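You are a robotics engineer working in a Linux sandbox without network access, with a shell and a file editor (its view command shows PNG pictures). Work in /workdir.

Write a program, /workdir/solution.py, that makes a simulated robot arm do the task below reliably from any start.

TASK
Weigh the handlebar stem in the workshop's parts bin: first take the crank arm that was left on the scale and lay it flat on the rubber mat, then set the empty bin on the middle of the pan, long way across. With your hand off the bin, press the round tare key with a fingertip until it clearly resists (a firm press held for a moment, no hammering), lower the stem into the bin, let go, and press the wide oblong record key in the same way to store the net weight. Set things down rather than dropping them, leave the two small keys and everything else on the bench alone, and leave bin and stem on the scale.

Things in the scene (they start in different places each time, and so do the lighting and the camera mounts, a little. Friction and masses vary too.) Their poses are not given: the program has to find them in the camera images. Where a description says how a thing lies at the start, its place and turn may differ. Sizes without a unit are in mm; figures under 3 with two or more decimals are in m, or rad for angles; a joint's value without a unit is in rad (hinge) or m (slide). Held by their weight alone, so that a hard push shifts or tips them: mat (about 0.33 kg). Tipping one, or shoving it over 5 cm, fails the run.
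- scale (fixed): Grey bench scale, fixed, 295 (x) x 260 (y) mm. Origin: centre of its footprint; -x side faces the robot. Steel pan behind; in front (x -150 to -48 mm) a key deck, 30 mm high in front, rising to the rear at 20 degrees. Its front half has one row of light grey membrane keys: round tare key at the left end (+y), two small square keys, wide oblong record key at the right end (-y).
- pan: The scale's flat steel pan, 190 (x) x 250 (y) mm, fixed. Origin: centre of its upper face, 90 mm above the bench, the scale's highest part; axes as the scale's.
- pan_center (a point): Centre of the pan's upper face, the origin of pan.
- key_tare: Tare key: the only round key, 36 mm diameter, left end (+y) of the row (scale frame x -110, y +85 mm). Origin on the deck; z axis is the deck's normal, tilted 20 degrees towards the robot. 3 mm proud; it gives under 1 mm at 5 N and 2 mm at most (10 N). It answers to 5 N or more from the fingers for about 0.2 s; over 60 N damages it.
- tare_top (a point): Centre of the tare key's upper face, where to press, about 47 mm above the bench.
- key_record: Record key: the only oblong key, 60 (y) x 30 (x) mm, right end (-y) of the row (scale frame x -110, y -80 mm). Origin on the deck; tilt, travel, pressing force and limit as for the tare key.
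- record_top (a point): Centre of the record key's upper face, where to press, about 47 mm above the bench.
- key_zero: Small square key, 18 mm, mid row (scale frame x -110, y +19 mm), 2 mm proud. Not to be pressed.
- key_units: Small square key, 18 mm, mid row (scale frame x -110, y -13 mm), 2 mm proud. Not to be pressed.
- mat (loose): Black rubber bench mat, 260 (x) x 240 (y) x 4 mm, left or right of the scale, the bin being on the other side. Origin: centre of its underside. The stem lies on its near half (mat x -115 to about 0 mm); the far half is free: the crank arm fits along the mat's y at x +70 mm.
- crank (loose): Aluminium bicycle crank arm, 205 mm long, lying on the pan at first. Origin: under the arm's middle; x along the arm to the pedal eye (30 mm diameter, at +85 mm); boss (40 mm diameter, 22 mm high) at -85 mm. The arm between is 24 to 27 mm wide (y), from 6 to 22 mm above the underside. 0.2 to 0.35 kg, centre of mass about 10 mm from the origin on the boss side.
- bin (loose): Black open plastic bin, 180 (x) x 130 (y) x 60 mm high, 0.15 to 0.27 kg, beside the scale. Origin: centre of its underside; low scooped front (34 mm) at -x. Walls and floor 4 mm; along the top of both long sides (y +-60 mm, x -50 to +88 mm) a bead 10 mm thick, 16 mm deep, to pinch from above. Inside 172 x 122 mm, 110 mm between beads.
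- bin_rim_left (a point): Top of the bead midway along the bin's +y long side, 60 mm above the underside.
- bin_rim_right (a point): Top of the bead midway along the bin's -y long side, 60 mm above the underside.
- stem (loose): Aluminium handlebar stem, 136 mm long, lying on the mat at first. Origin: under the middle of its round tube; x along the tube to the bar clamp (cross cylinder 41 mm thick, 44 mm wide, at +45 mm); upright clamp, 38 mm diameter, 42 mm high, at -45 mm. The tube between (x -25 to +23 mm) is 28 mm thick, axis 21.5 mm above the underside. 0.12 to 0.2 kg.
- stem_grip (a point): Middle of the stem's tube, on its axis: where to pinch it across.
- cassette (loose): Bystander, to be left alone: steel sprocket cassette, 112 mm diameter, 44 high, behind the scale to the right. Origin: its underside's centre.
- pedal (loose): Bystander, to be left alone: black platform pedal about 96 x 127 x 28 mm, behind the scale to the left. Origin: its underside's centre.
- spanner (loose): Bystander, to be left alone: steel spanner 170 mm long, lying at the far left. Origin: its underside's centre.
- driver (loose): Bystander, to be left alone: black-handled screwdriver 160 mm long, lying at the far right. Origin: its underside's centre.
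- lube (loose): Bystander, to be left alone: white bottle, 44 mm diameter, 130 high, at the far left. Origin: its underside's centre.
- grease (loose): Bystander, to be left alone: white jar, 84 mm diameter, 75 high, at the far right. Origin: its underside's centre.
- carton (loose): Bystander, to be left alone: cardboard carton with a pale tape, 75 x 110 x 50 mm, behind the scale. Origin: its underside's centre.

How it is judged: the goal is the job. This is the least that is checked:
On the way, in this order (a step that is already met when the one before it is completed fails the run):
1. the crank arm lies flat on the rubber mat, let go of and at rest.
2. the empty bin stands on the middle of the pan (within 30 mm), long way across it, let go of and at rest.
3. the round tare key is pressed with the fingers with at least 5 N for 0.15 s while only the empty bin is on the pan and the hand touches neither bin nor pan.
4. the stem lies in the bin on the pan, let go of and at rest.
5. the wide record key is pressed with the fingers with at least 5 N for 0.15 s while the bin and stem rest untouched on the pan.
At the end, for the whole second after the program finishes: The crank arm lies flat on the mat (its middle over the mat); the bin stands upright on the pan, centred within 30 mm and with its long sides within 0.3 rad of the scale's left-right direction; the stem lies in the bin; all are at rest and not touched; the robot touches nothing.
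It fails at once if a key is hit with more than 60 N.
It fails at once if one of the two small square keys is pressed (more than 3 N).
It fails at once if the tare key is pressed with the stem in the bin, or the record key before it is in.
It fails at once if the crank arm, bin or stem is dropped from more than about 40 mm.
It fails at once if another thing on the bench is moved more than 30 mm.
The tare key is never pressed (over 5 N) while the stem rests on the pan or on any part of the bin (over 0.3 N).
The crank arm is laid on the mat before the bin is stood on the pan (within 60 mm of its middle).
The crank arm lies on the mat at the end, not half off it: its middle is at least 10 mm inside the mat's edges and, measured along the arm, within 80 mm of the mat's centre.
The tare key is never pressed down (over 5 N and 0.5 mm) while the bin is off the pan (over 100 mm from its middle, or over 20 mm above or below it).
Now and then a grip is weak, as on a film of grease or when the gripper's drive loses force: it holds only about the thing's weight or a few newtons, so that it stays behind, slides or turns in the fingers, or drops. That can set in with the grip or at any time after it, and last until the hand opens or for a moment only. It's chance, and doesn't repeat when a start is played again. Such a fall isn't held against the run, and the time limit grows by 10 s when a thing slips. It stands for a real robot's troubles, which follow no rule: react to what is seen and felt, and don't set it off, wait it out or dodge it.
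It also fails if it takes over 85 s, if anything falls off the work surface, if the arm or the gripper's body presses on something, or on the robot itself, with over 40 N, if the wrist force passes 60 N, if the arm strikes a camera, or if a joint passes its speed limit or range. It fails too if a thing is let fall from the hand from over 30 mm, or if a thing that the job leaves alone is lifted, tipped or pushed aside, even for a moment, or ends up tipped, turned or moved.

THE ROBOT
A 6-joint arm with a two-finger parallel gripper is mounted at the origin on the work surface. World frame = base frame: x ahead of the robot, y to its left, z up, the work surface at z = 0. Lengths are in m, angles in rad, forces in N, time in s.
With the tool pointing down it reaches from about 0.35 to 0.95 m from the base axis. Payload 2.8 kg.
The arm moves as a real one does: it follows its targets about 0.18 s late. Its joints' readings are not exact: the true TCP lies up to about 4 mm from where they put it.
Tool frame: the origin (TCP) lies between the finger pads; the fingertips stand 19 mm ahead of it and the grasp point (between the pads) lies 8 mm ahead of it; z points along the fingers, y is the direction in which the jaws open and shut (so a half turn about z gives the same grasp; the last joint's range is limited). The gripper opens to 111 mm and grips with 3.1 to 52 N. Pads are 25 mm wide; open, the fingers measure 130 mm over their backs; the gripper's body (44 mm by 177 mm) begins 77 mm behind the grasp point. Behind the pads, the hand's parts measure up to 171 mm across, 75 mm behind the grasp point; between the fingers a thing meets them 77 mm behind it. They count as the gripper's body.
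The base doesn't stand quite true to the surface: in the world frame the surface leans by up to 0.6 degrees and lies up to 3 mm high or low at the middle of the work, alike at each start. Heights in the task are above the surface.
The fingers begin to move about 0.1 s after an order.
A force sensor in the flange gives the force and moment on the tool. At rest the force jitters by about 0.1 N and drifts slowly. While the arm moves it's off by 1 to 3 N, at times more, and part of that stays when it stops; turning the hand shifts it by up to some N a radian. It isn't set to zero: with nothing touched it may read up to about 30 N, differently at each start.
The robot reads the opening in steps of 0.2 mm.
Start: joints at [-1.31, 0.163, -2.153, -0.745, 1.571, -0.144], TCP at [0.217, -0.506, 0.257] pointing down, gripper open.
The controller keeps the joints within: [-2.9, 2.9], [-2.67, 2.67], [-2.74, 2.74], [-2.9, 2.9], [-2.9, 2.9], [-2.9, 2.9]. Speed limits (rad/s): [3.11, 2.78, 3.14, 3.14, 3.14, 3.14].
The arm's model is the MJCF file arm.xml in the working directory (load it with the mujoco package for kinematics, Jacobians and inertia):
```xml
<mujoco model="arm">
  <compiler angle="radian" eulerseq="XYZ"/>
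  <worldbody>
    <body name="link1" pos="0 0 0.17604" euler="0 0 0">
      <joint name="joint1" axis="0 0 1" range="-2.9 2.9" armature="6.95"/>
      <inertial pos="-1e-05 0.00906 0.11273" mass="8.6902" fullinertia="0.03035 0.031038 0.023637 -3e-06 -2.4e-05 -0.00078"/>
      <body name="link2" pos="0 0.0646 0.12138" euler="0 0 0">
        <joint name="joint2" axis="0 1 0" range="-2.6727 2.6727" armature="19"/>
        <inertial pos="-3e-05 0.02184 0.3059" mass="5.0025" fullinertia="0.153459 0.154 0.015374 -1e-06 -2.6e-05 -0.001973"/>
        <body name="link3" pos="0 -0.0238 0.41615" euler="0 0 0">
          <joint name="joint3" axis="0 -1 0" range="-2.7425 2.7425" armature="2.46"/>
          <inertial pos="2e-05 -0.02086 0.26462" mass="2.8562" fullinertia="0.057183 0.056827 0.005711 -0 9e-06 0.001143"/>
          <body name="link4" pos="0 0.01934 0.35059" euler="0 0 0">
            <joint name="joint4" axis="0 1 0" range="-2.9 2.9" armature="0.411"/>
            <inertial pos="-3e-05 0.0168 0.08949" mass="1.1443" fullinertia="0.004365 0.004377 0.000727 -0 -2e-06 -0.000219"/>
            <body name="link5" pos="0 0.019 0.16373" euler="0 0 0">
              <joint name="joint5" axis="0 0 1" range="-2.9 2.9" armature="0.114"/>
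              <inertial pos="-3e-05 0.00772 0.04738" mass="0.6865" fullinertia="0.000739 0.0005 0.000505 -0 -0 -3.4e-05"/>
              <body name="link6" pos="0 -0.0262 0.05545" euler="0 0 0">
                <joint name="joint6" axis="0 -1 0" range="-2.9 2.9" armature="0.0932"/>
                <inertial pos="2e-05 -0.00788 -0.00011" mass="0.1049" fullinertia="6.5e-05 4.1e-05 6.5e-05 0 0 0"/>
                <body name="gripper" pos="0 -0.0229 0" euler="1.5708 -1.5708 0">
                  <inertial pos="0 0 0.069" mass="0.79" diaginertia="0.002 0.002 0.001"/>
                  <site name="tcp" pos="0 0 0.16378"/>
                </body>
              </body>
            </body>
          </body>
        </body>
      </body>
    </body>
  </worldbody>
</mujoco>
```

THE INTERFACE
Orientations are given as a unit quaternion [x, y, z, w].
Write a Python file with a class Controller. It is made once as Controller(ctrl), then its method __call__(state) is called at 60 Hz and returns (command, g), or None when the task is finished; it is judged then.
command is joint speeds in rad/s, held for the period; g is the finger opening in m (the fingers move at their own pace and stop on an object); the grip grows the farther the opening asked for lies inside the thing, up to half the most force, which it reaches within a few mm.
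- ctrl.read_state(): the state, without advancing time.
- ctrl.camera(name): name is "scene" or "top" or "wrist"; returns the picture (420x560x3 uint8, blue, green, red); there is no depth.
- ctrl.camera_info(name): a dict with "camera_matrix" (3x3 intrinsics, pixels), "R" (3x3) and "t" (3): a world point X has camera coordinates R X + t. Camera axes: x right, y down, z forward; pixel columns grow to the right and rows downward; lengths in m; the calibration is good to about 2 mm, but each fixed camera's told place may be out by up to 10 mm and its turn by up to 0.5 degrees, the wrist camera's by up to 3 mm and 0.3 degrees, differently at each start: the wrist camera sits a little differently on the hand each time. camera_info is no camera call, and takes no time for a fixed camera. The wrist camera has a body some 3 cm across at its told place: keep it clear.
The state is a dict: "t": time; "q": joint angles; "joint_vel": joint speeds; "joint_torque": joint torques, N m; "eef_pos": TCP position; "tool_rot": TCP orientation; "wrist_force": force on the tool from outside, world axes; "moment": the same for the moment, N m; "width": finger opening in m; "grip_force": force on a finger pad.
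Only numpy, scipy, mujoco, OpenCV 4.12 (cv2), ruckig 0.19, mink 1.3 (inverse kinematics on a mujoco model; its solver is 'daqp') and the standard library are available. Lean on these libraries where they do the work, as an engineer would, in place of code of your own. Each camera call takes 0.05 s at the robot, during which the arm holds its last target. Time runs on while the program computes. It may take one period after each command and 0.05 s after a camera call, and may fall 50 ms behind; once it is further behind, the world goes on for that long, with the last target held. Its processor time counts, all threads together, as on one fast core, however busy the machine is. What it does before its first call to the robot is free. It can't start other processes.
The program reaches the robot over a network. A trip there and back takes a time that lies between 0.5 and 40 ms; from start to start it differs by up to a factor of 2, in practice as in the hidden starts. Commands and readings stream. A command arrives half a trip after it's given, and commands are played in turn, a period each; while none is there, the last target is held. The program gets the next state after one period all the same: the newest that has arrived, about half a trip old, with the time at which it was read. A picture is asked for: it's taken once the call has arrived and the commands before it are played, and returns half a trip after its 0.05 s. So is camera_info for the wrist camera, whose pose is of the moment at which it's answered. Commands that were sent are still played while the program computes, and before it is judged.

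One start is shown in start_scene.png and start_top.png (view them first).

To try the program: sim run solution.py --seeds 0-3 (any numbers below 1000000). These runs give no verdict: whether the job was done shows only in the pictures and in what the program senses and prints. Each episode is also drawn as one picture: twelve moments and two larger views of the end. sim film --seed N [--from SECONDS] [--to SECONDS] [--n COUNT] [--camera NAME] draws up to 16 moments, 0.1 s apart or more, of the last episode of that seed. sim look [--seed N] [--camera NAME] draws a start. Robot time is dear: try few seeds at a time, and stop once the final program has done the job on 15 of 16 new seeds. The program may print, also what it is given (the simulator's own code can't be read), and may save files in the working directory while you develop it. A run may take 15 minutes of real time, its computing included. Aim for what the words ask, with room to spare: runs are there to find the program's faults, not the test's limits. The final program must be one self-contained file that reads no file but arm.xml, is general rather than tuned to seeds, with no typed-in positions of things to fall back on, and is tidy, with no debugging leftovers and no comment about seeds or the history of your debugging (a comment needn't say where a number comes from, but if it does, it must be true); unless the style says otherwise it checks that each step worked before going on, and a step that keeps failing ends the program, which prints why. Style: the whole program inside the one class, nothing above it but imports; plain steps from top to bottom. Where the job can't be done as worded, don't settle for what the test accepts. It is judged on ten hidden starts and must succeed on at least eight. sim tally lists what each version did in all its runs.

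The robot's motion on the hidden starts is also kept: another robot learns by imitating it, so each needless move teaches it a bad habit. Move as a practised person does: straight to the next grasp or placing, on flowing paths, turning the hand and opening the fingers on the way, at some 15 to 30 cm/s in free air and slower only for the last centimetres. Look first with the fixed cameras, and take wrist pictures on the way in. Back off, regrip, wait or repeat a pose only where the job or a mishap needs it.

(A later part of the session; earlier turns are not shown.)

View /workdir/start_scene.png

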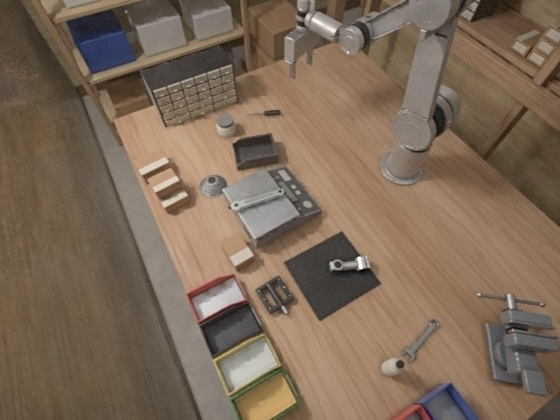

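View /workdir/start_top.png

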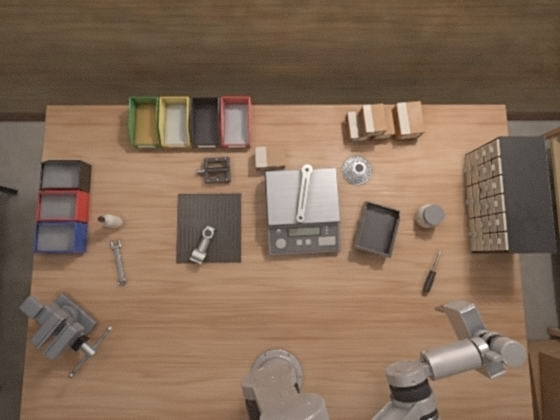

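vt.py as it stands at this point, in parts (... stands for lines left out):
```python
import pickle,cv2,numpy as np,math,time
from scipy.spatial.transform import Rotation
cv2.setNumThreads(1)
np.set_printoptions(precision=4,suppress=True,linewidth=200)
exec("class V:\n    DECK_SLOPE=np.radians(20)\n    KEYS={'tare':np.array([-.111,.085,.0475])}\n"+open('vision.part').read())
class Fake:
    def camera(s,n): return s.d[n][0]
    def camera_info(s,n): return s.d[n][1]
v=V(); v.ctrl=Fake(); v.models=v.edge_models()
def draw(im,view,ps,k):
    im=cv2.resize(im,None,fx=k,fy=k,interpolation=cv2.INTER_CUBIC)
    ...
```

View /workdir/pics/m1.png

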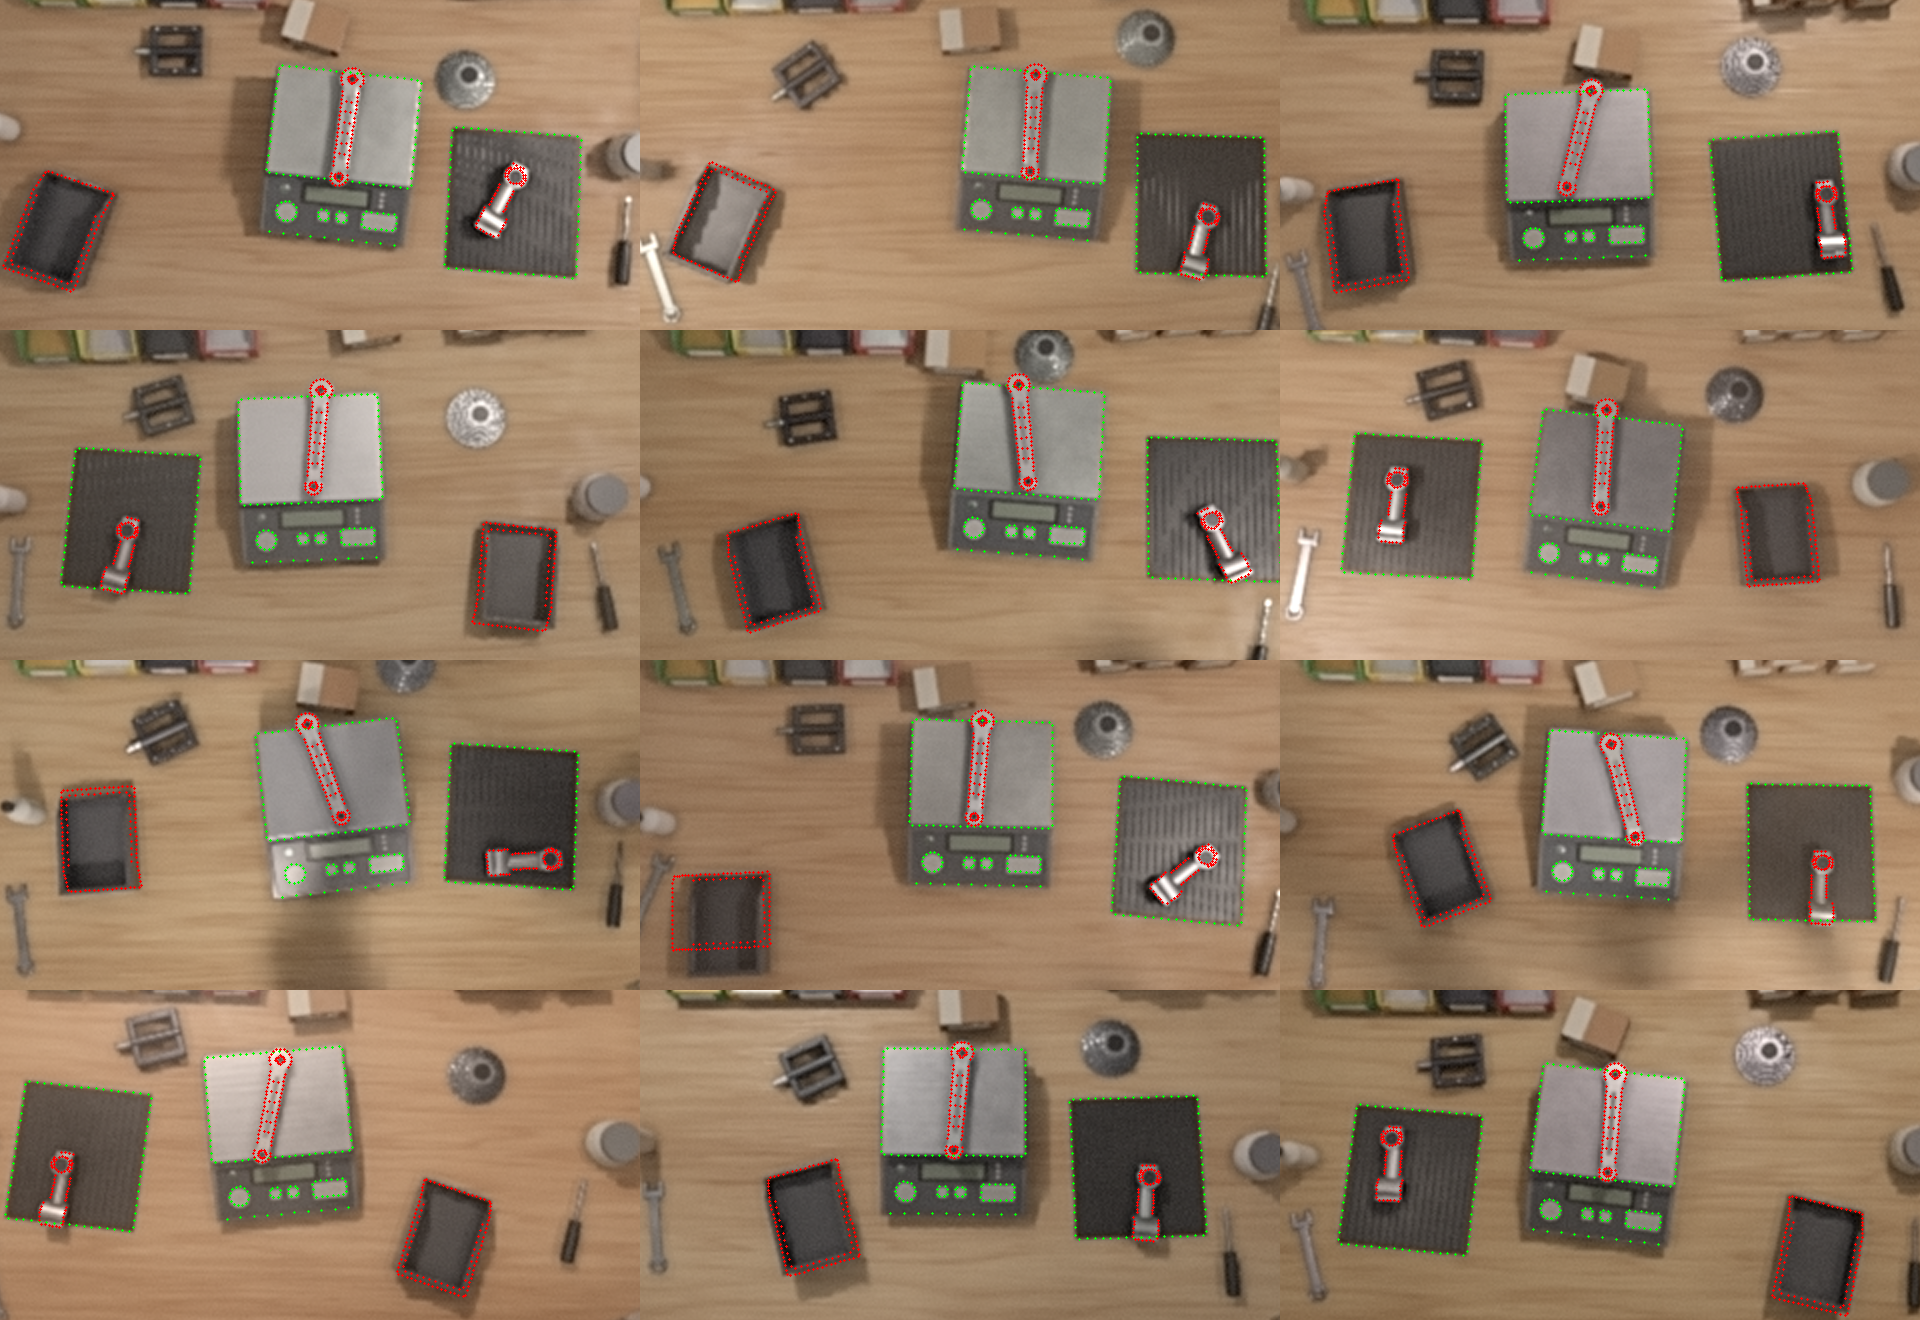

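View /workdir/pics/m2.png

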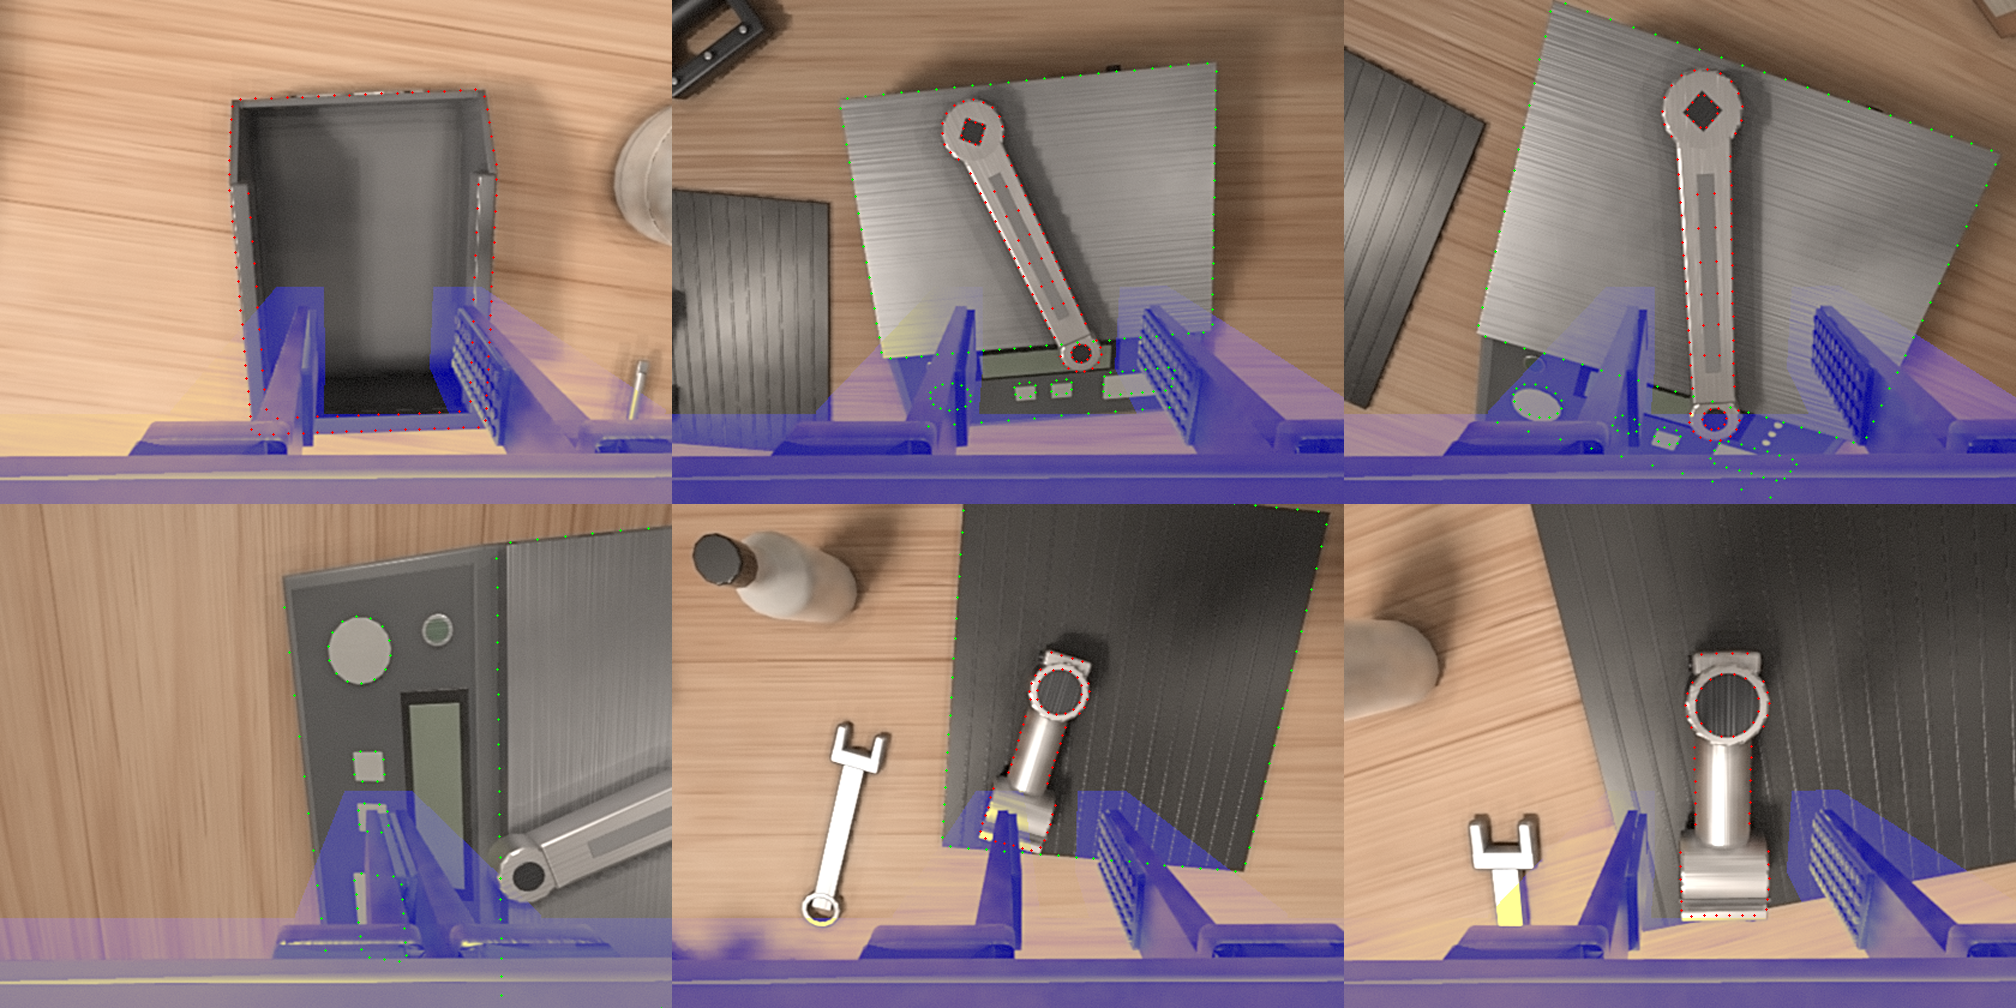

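```bash
cd /workdir; python - <<'E'
s=open('vision.part').read()
s=s.replace("box(-50, 140, -125","box(-47.5, 142.5, -125")
s=s.replace('''        for yaw in yaws:
            rays = self.to_world(np.r_[centre[:3], yaw, 0, 0], model[:, :3]) - view["eye"]
''','''        for yaw in yaws:
            pose = np.r_[centre[:3], yaw, 0, 0]
            model = self.outline(name, view, pose)
            rays = self.to_world(pose, model[:, :3]) - view["eye"]
''')
s=s.replace("model, pose = self.models[name], start.copy()","model, pose = self.outline(name, view, start), start.copy()")
s=s.replace('''    def picture(self''','''    def outline(self, name, view, pose):
        """The edge model as this camera sees it: a bin wall that faces it shows its foot, not its top."""
        model = self.models[name].copy()
        if name == "bin":
            sight = self.to_local(pose, view["eye"]) - model[:, :3]
            model[(model[:, 6] == 2) & (sight[:, 0] * model[:, 4] > sight[:, 1] * model[:, 3]), 2] = 0
        return model

    def picture(self''')
open('vision.part','w').write(s)
E
cat > main.part <<'E'
import math

import cv2
import mink
import mujoco
import numpy as np
import ruckig
from scipy.spatial.distance import cdist
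from scipy.spatial.transform import Rotation


class Controller:
    """Weighs the stem in the parts bin.

    The steps are generators that yield once per control period. A thing's pose is
    (x, y, z, yaw, pitch, roll); the hand's place is that of its fingertips.
    """

    PERIOD = 1 / 60
    TIP = .019  # fingertips ahead of the TCP
    SPEED, CLIMB, TURN = .28, .22, 1.5
    TRIES = 4

    # In the scale's frame.
    DECK_SLOPE = math.radians(20)
    PAN = np.array([.0475, 0, .09])
    KEYS = {"tare": np.array([-.111, .085, .0475]), "record": np.array([-.111, -.08, .0475])}

    # Per thing: fingertip place in its frame, its thickness there, the opening to come and go with.
    GRIP = {"crank": (-.01, 0, .004), "bin": (.004, .06, .034), "stem": (0, 0, .008)}
    THICKNESS = {"crank": .026, "bin": .01, "stem": .028}
    OPENING = {"crank": .05, "bin": .036, "stem": .05}
    HEIGHT = {"crank": .022, "bin": .06, "stem": .042}

    # How far a fit may stray from its starting pose.
    FLAT = np.array([.05, .05, 0, .5, 0, 0])
    LEVEL = np.array([.05, .05, .003, .5, 0, 0])
    LOOSE = np.array([.05, .05, .01, .5, .1, .1])

    def __init__(self, ctrl):
        cv2.setNumThreads(1)
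        self.ctrl = ctrl
        self.models = self.edge_models()
        arm = mujoco.MjModel.from_xml_path("arm.xml")
        self.arm = mink.Configuration(arm)
        self.tcp_task = mink.FrameTask("tcp", "site", position_cost=1., orientation_cost=.5)
        self.limits = [mink.ConfigurationLimit(arm, min_distance_from_limits=.05),
                       mink.VelocityLimit(arm, {f"joint{i}": 2.4 for i in range(1, 7)})]
        # Two motions run side by side: `across` (x, y, yaw, lean x, lean y) and `up` (z).
        self.across, self.up = ruckig.InputParameter(5), ruckig.InputParameter(1)
        self.across.synchronization = ruckig.Synchronization.Phase
        self.across.max_acceleration, self.across.max_jerk = [.8, .8, 4, 2, 2], [6, 6, 30, 15, 15]
        self.up.max_acceleration, self.up.max_jerk = [1.], [20.]
        self.motions = [(ruckig.Ruckig(n, self.PERIOD), motion, ruckig.OutputParameter(n))
                        for n, motion in ((5, self.across), (1, self.up))]
        self.poses = {}
        self.forces = []
        self.steps = self.job()

    def __call__(self, state):
        self.state = state
        self.forces.append(state["wrist_force"])
        self.axes = Rotation.from_quat(state["tool_rot"]).as_matrix()
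        self.tip = state["eef_pos"] + self.TIP * self.axes[:, 2]
        try:
            next(self.steps)
        except StopIteration:
            return None
        except RuntimeError as reason:
            print(f"Gave up: {reason}")
            return None
        return self.joint_speeds(), self.opening

    # ------------------------------------------------------------------ the job

    def job(self):
        self.take_over_arm()
        self.survey_bench()
        yield from self.transfer("crank")
        yield from self.transfer("bin")
        yield from self.press("tare")
        yield from self.transfer("stem")
        yield from self.press("record")
        yield from self.come_to_rest()
        print("Done: the stem's net weight is recorded.")

    def survey_bench(self):
        """Find the scale and, from it, the other things in the top camera's picture."""
        view = self.picture("top")
        ahead, anyhow = np.arange(-.6, .61, .05), np.arange(0, 2 * np.pi, .07)

        def find(name, centre, reach, yaws, cell):
            self.poses[name], score = self.locate(name, view, np.array(centre), reach, yaws, cell, self.FLAT)
            if score < .3:
                raise RuntimeError(f"the {name} is not to be seen on the bench")
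            return self.poses[name]

        scale = find("scale", (.65, 0, 0), (.3, .4), ahead, .005)
        mat = find("mat", scale, (.25, .55), ahead, .006)
        other_side = -np.sign(self.to_local(scale, mat[:3])[1])
        find("bin", self.to_world(scale, (-.1, .42 * other_side, 0)), (.25, .22), anyhow, .005)
        find("crank", self.to_world(scale, self.PAN), .09, anyhow, .003)
        find("stem", self.to_world(mat, (0, 0, .004)), .12, anyhow, .003)
        self.scale_seen_close = False

    def transfer(self, name):
        """Bring a thing to its place; if it slips or ends up wrong, find it and take it again."""
        for _ in range(self.TRIES):
            if (yield from self.pick(name)):
                yield from self.place(name)
            yield from self.let_go_and_look(name)
            if self.in_place(name):
                return
            print(f"The {name} is not in its place yet at {self.state['t']:.1f} s.")
        raise RuntimeError(f"the {name} could not be put in its place in {self.TRIES} tries")

    def pick(self, name):
        """Go to the thing, correct the aim with a wrist picture on the way in, and grip it."""
        self.opening = self.OPENING[name]
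        spot, yaw = self.plan_grip(name)
        above = self.poses[name][2] + self.HEIGHT[name] + .02
        cruise = max(above + .07, self.skyline(spot, .04) + .03)
        yield from self.travel(spot, yaw, cruise, radius=.04)
        self.aim_up(above + .07)
        yield from self.until(lambda: self.way_left() < .012)
        view = self.picture("wrist")
        if not self.scale_seen_close:
            self.anchor_to_scale(view)
        if not self.look_again(name, view, self.LEVEL):
            return False
        spot, yaw = self.plan_grip(name)
        self.aim_across(spot, yaw)
        self.aim_up(above)
        yield from self.until(lambda: self.way_left() < .003)
        if (yield from self.lower(spot[2], slow_from=spot[2] + .008, speed=.04, touch=7)):
            self.aim_up(self.tip[2] + .003)
        yield from self.until(lambda: abs(self.tip[2] - self.up.target_position[0]) < .004)
        self.opening = 0.
        yield from self.until(lambda: self.state["grip_force"] > 15, patience=.7)
        yield from self.wait(.08)
        hand = np.r_[self.tip, self.across.current_position[2], 0, 0]
        self.in_hand = np.r_[self.to_local(hand, self.poses[name][:3]), self.poses[name][3] - hand[3]]
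        self.in_hand[1] = math.copysign(self.GRIP[name][1], self.in_hand[1])
        return self.holding(name)

    def place(self, name):
        """Carry the thing to its place and lower it until it is felt to rest; stop if it is lost."""
        goal = self.plan_place(name)
        spot, yaw = self.hand_for(goal)
        hang = spot[2] - goal[2]
        radius = {"crank": .115, "bin": .155, "stem": .07}[name]
        sill = goal[2] + {"crank": .055, "bin": .025, "stem": .075}[name] + hang
        cruise = max(sill, self.skyline(spot, radius) + .028 + hang)

        def carry():
            yield from self.travel(spot, yaw, cruise, radius, hang)
            self.aim_up(sill)
            yield from self.until(lambda: self.way_left() < .005)
            yield from self.lower(spot[2] - .015, slow_from=spot[2] + .005, speed=.02, touch=4)
            yield from self.wait(.05)

        for _ in carry():
            if not self.holding(name):
                print(f"The {name} slipped out of the fingers at {self.state['t']:.1f} s.")
                self.halt()
                return
            hand = np.r_[self.tip, math.atan2(self.axes[1, 0], self.axes[0, 0]), 0, 0]
            self.poses[name] = np.r_[self.to_world(hand, self.in_hand[:3]), hand[3] + self.in_hand[3], 0, 0]
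            yield

    def let_go_and_look(self, name):
        """Open the fingers, rise, and see on the way up where the thing has come to lie."""
        self.opening = self.OPENING[name]
        yield from self.until(lambda: self.state["width"] > self.THICKNESS[name] + .008)
        clear = self.poses[name][2] + self.HEIGHT[name]
        self.aim_up(max(clear + .06, .15))
        yield from self.until(lambda: self.up.current_position[0] > clear + .05)
        if not self.look_again(name, self.picture("wrist"), self.LOOSE):
            raise RuntimeError("lost")

    def press(self, key):
        """Press a key along its normal with the shut fingertips, and hold it down for a moment."""
        self.opening = 0.
        scale = self.poses["scale"]
        top = self.to_world(scale, self.KEYS[key])
        lean = -math.tan(self.DECK_SLOPE) * np.array([math.cos(scale[3]), math.sin(scale[3])])
        spot = top[:2] - lean * (top[2] - self.KEYS[key][2])
        yaw = self.nearest_yaw(scale[3] + np.pi / 2, spot)
        self.aim_across(spot, yaw, lean)
        yield from self.until(lambda: self.to_local(scale, self.aimed_tip())[0] < -.05)
        self.aim_up(top[2] + .03)
        yield from self.until(lambda: self.way_left() < .004)
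        for _ in range(self.TRIES):
            held = 0.
            if (yield from self.lower(top[2] - .014, slow_from=top[2] + .006, speed=.018, touch=3)):
                for _ in range(round(2.5 / self.PERIOD)):
                    held = held + self.PERIOD if self.resistance() > 9 else 0.
                    if held > .35:
                        break
                    shortfall = np.clip(13 - self.resistance(), -15, 10)
                    self.aim_up(self.up.target_position[0] - .0006 * shortfall * self.PERIOD)
                    yield
            self.aim_up(top[2] + .05)
            yield from self.until(lambda: self.up.current_position[0] > top[2] + .02)
            if held > .35:
                return
        raise RuntimeError(f"the {key} key does not resist")

    # ------------------------------------------------------------------ planning and checking

    def plan_grip(self, name):
        """Fingertip place and hand yaw; the bin is taken by the bead nearer to the keys."""
        pose, (x, y, z) = self.poses[name], self.GRIP[name]
        keys = self.to_world(self.poses["scale"], self.KEYS["tare"] * (1, 0, 1))
        spot = min(self.to_world(pose, [(x, y, z), (x, -y, z)]), key=lambda spot: math.dist(spot, keys))
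        return spot, self.nearest_yaw(pose[3], spot)

    def plan_place(self, name):
        """The pose to leave the held thing in, of the two ways round the one with less turning."""
        scale = self.poses["scale"]
        if name == "crank":
            goal = self.free_place_on_mat()
        elif name == "bin":
            goal = np.r_[self.to_world(scale, self.PAN), scale[3] + np.pi / 2]
        else:
            goal = np.r_[self.poses["bin"][:2], scale[2] + self.PAN[2] + .004, self.poses["bin"][3]]
        goal[3] = self.nearest_yaw(goal[3] - self.in_hand[3], goal) + self.in_hand[3]
        return goal

    def free_place_on_mat(self):
        """Where the crank has most room from the mat's edges and the stem, fingers included."""
        mat, stem = self.poses["mat"], self.poses["stem"]
        # Discs (x, y, radius) that cover each thing and the open fingers beside it.
        crank = np.array([(-.085, 0, .02), (-.01, .022, .015), (-.01, -.022, .015)]
                         + [(x, 0, .015) for x in np.linspace(-.065, .085, 11)])
        taken = np.array([(-.048, 0, .023), (0, .022, .015), (0, -.022, .015), (0, 0, .025), (.046, 0, .031)])
        taken[:, :2] = self.to_local(mat, self.to_world(stem, taken * (1, 1, 0)))[:, :2]
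        spots = np.mgrid[-.105:.106:.005, -.095:.096:.005].reshape(2, -1).T
        here = self.to_local(mat, self.tip)[:2]
        options = []
        for quarter in (0, np.pi / 2):
            yaw = self.nearest_yaw(mat[3] + quarter - self.in_hand[3], mat) + self.in_hand[3]
            discs = spots[:, None] + self.to_world(np.r_[0, 0, 0, yaw - mat[3], 0, 0], crank)[:, :2]
            to_edge = (((.13, .12) - abs(discs)).min(axis=2) - crank[:, 2]).min(axis=1)
            gaps = (cdist(discs.reshape(-1, 2), taken[:, :2]) - taken[:, 2]).min(axis=1)
            to_stem = (gaps.reshape(len(spots), -1) - crank[:, 2]).min(axis=1)
            hand_inside = .155 - abs(spots[:, 1]) - .089 * math.cos(quarter)
            room = np.array([to_edge + .005, to_stem, hand_inside])
            cost = np.exp(-room / .008).sum(axis=0) + .3 * np.linalg.norm(spots - here, axis=1)
            options.append((cost.min(), np.r_[self.to_world(mat, (*spots[cost.argmin()], .004)), yaw]))
        return min(options, key=lambda option: option[0])[1]

    def hand_for(self, goal):
        """Fingertip place and hand yaw that put the held thing in the given pose."""
        yaw = goal[3] - self.in_hand[3]
        return self.to_world(np.r_[goal[:3], yaw, 0, 0], -self.in_hand[:3]), yaw

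    def nearest_yaw(self, yaw, spot):
        """The half turn of `yaw` that is closest to the hand's and within the last joint's range."""
        options = [yaw + n * np.pi for n in range(-6, 7)
                   if abs(yaw + n * np.pi - math.atan2(spot[1], spot[0])) < 2.5]
        return min(options, key=lambda option: abs(option - self.across.current_position[2]))

    def gap_to_scale(self, points):
        outside = abs(self.to_local(self.poses["scale"], points)[..., :2]) - (.15, .13)
        return np.linalg.norm(np.maximum(outside, 0), axis=-1)

    def skyline(self, spot, radius):
        """Height of the highest thing within `radius` of the straight way to `spot`."""
        if self.gap_to_scale(np.linspace(self.aimed_tip(), spot, 30)).min() > radius:
            return self.HEIGHT["bin"]
        return self.PAN[2] + self.HEIGHT["bin"] * (self.gap_to_scale(self.poses["bin"][:3]) == 0)

    def holding(self, name):
        return self.state["width"] > .3 * self.THICKNESS[name]

    def in_place(self, name):
        pose = self.poses[name]
        level = np.hypot(*pose[4:]) < .12
        if name == "crank":
            ends = self.to_local(self.poses["mat"], self.to_world(pose, [(-.095, 0, 0), (.095, 0, 0)]))
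            return abs(pose[4]) < .08 and (abs(ends) < (.13, .12, .02)).all()
        if name == "bin":
            off = self.to_local(self.poses["scale"], pose[:3]) - self.PAN
            return level and np.linalg.norm(off) < .02 and abs(math.cos(pose[3] - self.poses["scale"][3])) < .18
        return (abs(self.to_local(self.poses["bin"], pose[:3])) < (.04, .045, .02)).all()

    def anchor_to_scale(self, view):
        """Measure the scale from close by, and take the top camera's error out of all poses."""
        rough = self.poses["scale"]
        if not self.look_again("scale", view, self.LEVEL):
            raise RuntimeError("the wrist camera does not find the scale")
        exact = self.poses["scale"]
        for name in ("mat", "crank", "bin", "stem"):
            pose = self.poses[name]
            pose[:3] = self.to_world(exact, self.to_local(rough, pose[:3]))
            pose[3] += exact[3] - rough[3]
        self.scale_seen_close = True

    def look_again(self, name, view, freedom):
        """Update a thing's pose from a wrist picture; False if it is not about where expected."""
        yaws = self.poses[name][3] + np.linspace(-.1, .1, 5)
        if name != "scale":
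            yaws = np.r_[yaws, yaws + np.pi]
        pose, score = self.locate(name, view, self.poses[name], .035, yaws % (2 * np.pi), .003, freedom)
        if score > .35:
            self.poses[name] = pose
        return score > .35

    # ------------------------------------------------------------------ moving

    def take_over_arm(self):
        """Start the motions where the arm stands, and note how the wrist camera sits on the hand."""
        self.arm.update(self.state["q"])
        yaw = math.atan2(self.axes[1, 0], self.axes[0, 0])
        self.across.current_position, self.up.current_position = [*self.tip[:2], yaw, 0, 0], [self.tip[2]]
        self.aim_across(self.tip, yaw)
        self.aim_up(self.tip[2])
        info = self.ctrl.camera_info("wrist")
        K, R, t = (np.array(info[key]) for key in ("camera_matrix", "R", "t"))
        self.hand_to_pixels = K @ np.c_[R @ self.axes, R @ self.state["eef_pos"] + t]

    def travel(self, spot, yaw, cruise, radius, hang=0.):
        """Rise and swing over until nearly at `spot`; the load reaches `radius` out and `hang` down."""
        start = self.aimed_tip()
        run_up = max(0., self.gap_to_scale(start) - radius)
        lift_off = min(cruise - .015, max(.055, self.skyline(spot, radius) + .008 - .7 * run_up) + hang)
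        self.aim_up(cruise)
        yield from self.until(lambda: self.up.current_position[0] > lift_off)
        self.aim_across(spot, yaw)
        yield from self.until(lambda: self.way_left() < .04)

    def lower(self, z, slow_from, speed, touch):
        """Move along the fingers down to `z`, slowing to `speed`; stop and return True on contact."""
        while self.tip[2] > z + .004 or self.up.current_position[0] > z + 1e-4:
            self.unloaded = np.median(self.forces[-30:-6], axis=0)
            if self.resistance() > touch + 25 * (abs(self.up.current_velocity[0]) - speed):
                self.aim_up(self.tip[2] - .0005)
                return True
            braking = max(0., self.up.current_position[0] - slow_from)
            self.aim_up(z, min(self.CLIMB, math.sqrt(speed ** 2 + .7 * braking)))
            yield
        return False

    def resistance(self):
        """Force pushing back along the fingers, over what the sensor read before contact."""
        return (self.unloaded - np.mean(self.forces[-2:], axis=0)) @ self.axes[:, 2]

    def halt(self):
        ahead = np.add(self.across.current_position, .25 * np.array(self.across.current_velocity))
        self.aim_across(ahead, ahead[2])
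        self.aim_up(max(self.tip[2], self.up.current_position[0]))

    def come_to_rest(self):
        yield from self.until(lambda: abs(self.tip[2] - self.up.target_position[0]) < .004)

    def until(self, done, patience=6.):
        deadline = self.state["t"] + patience
        while not done() and self.state["t"] < deadline:
            yield

    def wait(self, seconds):
        yield from range(round(seconds / self.PERIOD))

    def aim_across(self, spot, yaw, lean=(0., 0.)):
        way = np.abs(np.subtract(spot[:2], self.across.current_position[:2])) + .01
        self.across.max_velocity = [*(self.SPEED * way / np.linalg.norm(way)), self.TURN, .8, .8]
        self.across.target_position = [*spot[:2], yaw, *lean]

    def aim_up(self, z, speed=CLIMB):
        self.up.target_position, self.up.max_velocity = [z], [speed]

    def way_left(self):
        """Distance still to go across; a turn counts as the travel of a point 0.1 m out."""
        left = np.subtract(self.across.target_position, self.across.current_position)
        return np.linalg.norm(left * (1, 1, .1, .1, .1))

    def aimed_tip(self):
        """The commanded fingertip place. A leaning hand rises along its fingers, from the keys' height."""
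        x, y, _, *lean = self.across.current_position
        z = self.up.current_position[0]
        return np.r_[(x, y) + np.array(lean) * (z - self.KEYS["tare"][2]), z]

    def joint_speeds(self):
        for generator, motion, step in self.motions:
            generator.update(motion, step)
            step.pass_to_input(motion)
        _, _, yaw, lean_x, lean_y = self.across.current_position
        turn = mink.SO3.from_rpy_radians(-math.atan(lean_y), math.atan(lean_x), 0) \
            @ mink.SO3.from_rpy_radians(np.pi, 0, yaw)
        tcp = self.aimed_tip() - self.TIP * turn.as_matrix()[:, 2]
        self.tcp_task.set_target(mink.SE3.from_rotation_and_translation(turn, tcp))
        speeds = mink.solve_ik(self.arm, [self.tcp_task], self.PERIOD, "daqp", damping=1e-6, limits=self.limits)
        self.arm.integrate_inplace(speeds, self.PERIOD)
        return speeds

E
cat main.part vision.part > solution.py
cat > harness.part <<'E'

import pickle, time
_Base = Controller
class _Spy:
    def __init__(s,c): s.c=c; s.pics=[]
    def camera(s,n):
        im=s.c.camera(n); s.pics.append(dict(cam=n,im=im,info=s.last,fits=[],st=s.o.state,after=s.c.read_state())); return im
    def camera_info(s,n): s.last=s.c.camera_info(n); return s.last
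    def read_state(s): return s.c.read_state()
class Controller(_Base):
    def __init__(s,c):
        super().__init__(_Spy(c)); s.ctrl.o=s; s.log=[]; np.set_printoptions(precision=4,suppress=True,linewidth=200)
    def locate(s,name,view,*a,**k):
        p,q=super().locate(name,view,*a,**k); s.ctrl.pics[view['i']]['fits'].append((name,p.copy(),q,s.project(view['P'],s.to_world(p,s.outline(name,view,p)[:,:3]))))
        if VERB or q<.5: print(f"  {s.state['t']:.2f} {s.ctrl.pics[view['i']]['cam']} {name} {p} {q:.2f} d={1e3*(p[:3]-a[0][:3]).round(4)}")
        return p,q
    def picture(s,c):
        v=super().picture(c); v['i']=len(s.ctrl.pics)-1; return v
    def lower(s,z,*a,**k):
        r=yield from super().lower(z,*a,**k)
        if VERB: print(f"  {s.state['t']:.2f} lower -> {r} tip-z {1e3*(s.tip[2]-z):.1f} w {s.state['width']:.4f}")
        return r
    def __call__(s,st):
        r=super().__call__(st)
        s.log.append(np.r_[st['t'],s.tip,s.aimed_tip(),st['wrist_force'],st['moment'],st['width'],st['grip_force'],s.across.current_position[2],st['q']])
        if r is None or (len(s.log)%600==0 and SAFE): pickle.dump((s.ctrl.pics,np.array(s.log)),open('data/last.pkl','wb'))
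        if r is not None and FAULT: r=(r[0],fault(s,r[1]))
        return r
def fault(s,g):
    n,dt=FAULT
    held=s.state['grip_force']>10 and s.state['width']>.005
    if held and not getattr(s,'_h',0): s._n=getattr(s,'_n',0)+1; s._t=s.state['t'] if s._n==n else getattr(s,'_t',1e9)
    s._h=held
    if 0<s.state['t']-getattr(s,'_t',1e9)-dt<.4: return [.036,.024,.04][n-1]
    return g
E
cat > dev.sh <<'E'
#!/bin/bash
# usage: dev.sh seed... ; env FAULT, VERB
(cat solution.py; echo "FAULT=${FAULT:-None}; VERB=${VERB:-1}; SAFE=${SAFE:-0}"; cat harness.part) > dev.py
for s in "$@"; do sim run dev.py --seeds $s | grep -v '^1 run\|printed:'; mv data/last.pkl data/r$s$TAG.pkl; done
E
chmod +x dev.sh
cat > show.py <<'E'
import pickle,cv2,numpy as np,sys
P,L=pickle.load(open(f'data/r{sys.argv[1]}.pkl','rb'))
ims=[]
for p in P:
    im=p['im'].copy()
    for n,_,q,px in p['fits']:
        for u in px: cv2.circle(im,tuple(np.rint(u).astype(int).tolist()),1,(0,0,255) if q<.45 else (0,255,0),-1)
    cv2.putText(im,f"{p['st']['t']:.1f}",(5,20),0,.7,(255,255,255),2); ims.append(im)
while len(ims)%4: ims.append(ims[0]*0)
cv2.imwrite('pics/fits.png',np.vstack([np.hstack(ims[i:i+4]) for i in range(0,len(ims),4)]))
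if len(sys.argv)>2: L=L[(L[:,0]>float(sys.argv[2]))&(L[:,0]<float(sys.argv[3]))]
t=L[:,0]; W=1900; rows=[]
sp=np.r_[0,0,np.linalg.norm(L[4:,1:4]-L[:-4,1:4],axis=1)/(t[4:]-t[:-4]+1e-9),0,0]
for name,Y in [('z tip/cmd',L[:,[3,6]]),('speed',sp[:,None]),('force',L[:,7:10]-L[0,7:10]),('moment',L[:,10:13]-L[0,10:13]),('width',L[:,13:14]),('grip',L[:,14:15]),('yaw',L[:,15:16])]:
    H=260 if name=='force' else 160; im=np.full((H,W,3),255,np.uint8); lo,hi=Y.min(),Y.max()+1e-9
    X=(t-t[0])/(t[-1]-t[0])*(W-1)
    for k in range(int(t[0])+1,int(t[-1])+1):
        x=int((k-t[0])/(t[-1]-t[0])*W); cv2.line(im,(x,0),(x,H),(220,220,220)); cv2.putText(im,str(k),(x,H-3),0,.4,(0,0,0))
    for y,c in zip(Y.T,[(0,0,220),(0,150,0),(220,0,0)]): cv2.polylines(im,[np.c_[X,H-12-(y-lo)/(hi-lo)*(H-20)].astype(np.int32)],False,c,1,cv2.LINE_AA)
    cv2.putText(im,f'{name} {lo:.3f}..{hi:.3f}',(5,15),0,.55,(0,0,0)); im[-1]=0; rows.append(im)
cv2.imwrite('pics/plot.png',np.vstack(rows))
E
./dev.sh 0; python show.py 0
```

View /workdir/pics/plot.png

View /workdir/pics/fits.png

```text
seed 0: ran (17.45 s, 0.23 s of it while the program computed)
  peaks (forces smoothed over 0.04 s; joint_speed as a share of its limit): {'wrist_N': 33.64, 'joint_speed': 0.33}
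      0.00 top scale [0.5346 0.0414 0.     0.0816 0.     0.    ] 0.82 d=[-115.4   41.4    0. ]
      0.00 top mat [ 0.4693  0.3565 -0.     -0.104   0.     -0.    ] 0.89 d=[-65.2 315.1  -0. ]
      0.00 top bin [ 0.4886 -0.3697  0.      3.3193  0.      0.    ] 0.68 d=[19.4 15.7 -0. ]
      0.00 top crank [ 0.5682  0.0518  0.09    3.5813  0.     -0.    ] 0.82 d=[-13.7   6.6   0. ]
      0.00 top stem [ 0.4314  0.4166  0.004   2.8274 -0.     -0.    ] 0.66 d=[-37.9  60.1   0. ]
      2.89 wrist scale [0.5299 0.0354 0.0016 0.086  0.     0.    ] 0.72 d=[-4.7 -6.   1.6]
      2.89 wrist crank [ 0.5627  0.0455  0.0915  3.59    0.     -0.    ] 0.79 d=[-0.8 -0.5 -0.1]
      4.10 lower -> False tip-z 3.7 w 0.0499
      7.33 lower -> True tip-z 11.9 w 0.0256
      8.05 wrist crank [ 0.4638  0.3091  0.0055  3.0523 -0.0363  0.0426] 0.82 d=[ 2.9 -2.1  3. ]
      10.62 wrist bin [ 0.4888 -0.3705  0.0011  3.3221  0.      0.    ] 0.71 d=[ 3.1  5.3 -0.5]
      11.87 lower -> False tip-z 3.9 w 0.0359
      15.32 lower -> True tip-z 12.1 w 0.0096
      16.08 wrist bin [ 0.5487  0.0326  0.0864  1.6398  0.0095 -0.0383] 0.30 d=[-30.4  -6.7  -2.2]
    Gave up: lost
seed 0 drawn, picture: /workdir/pics/film_28_0.png
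```

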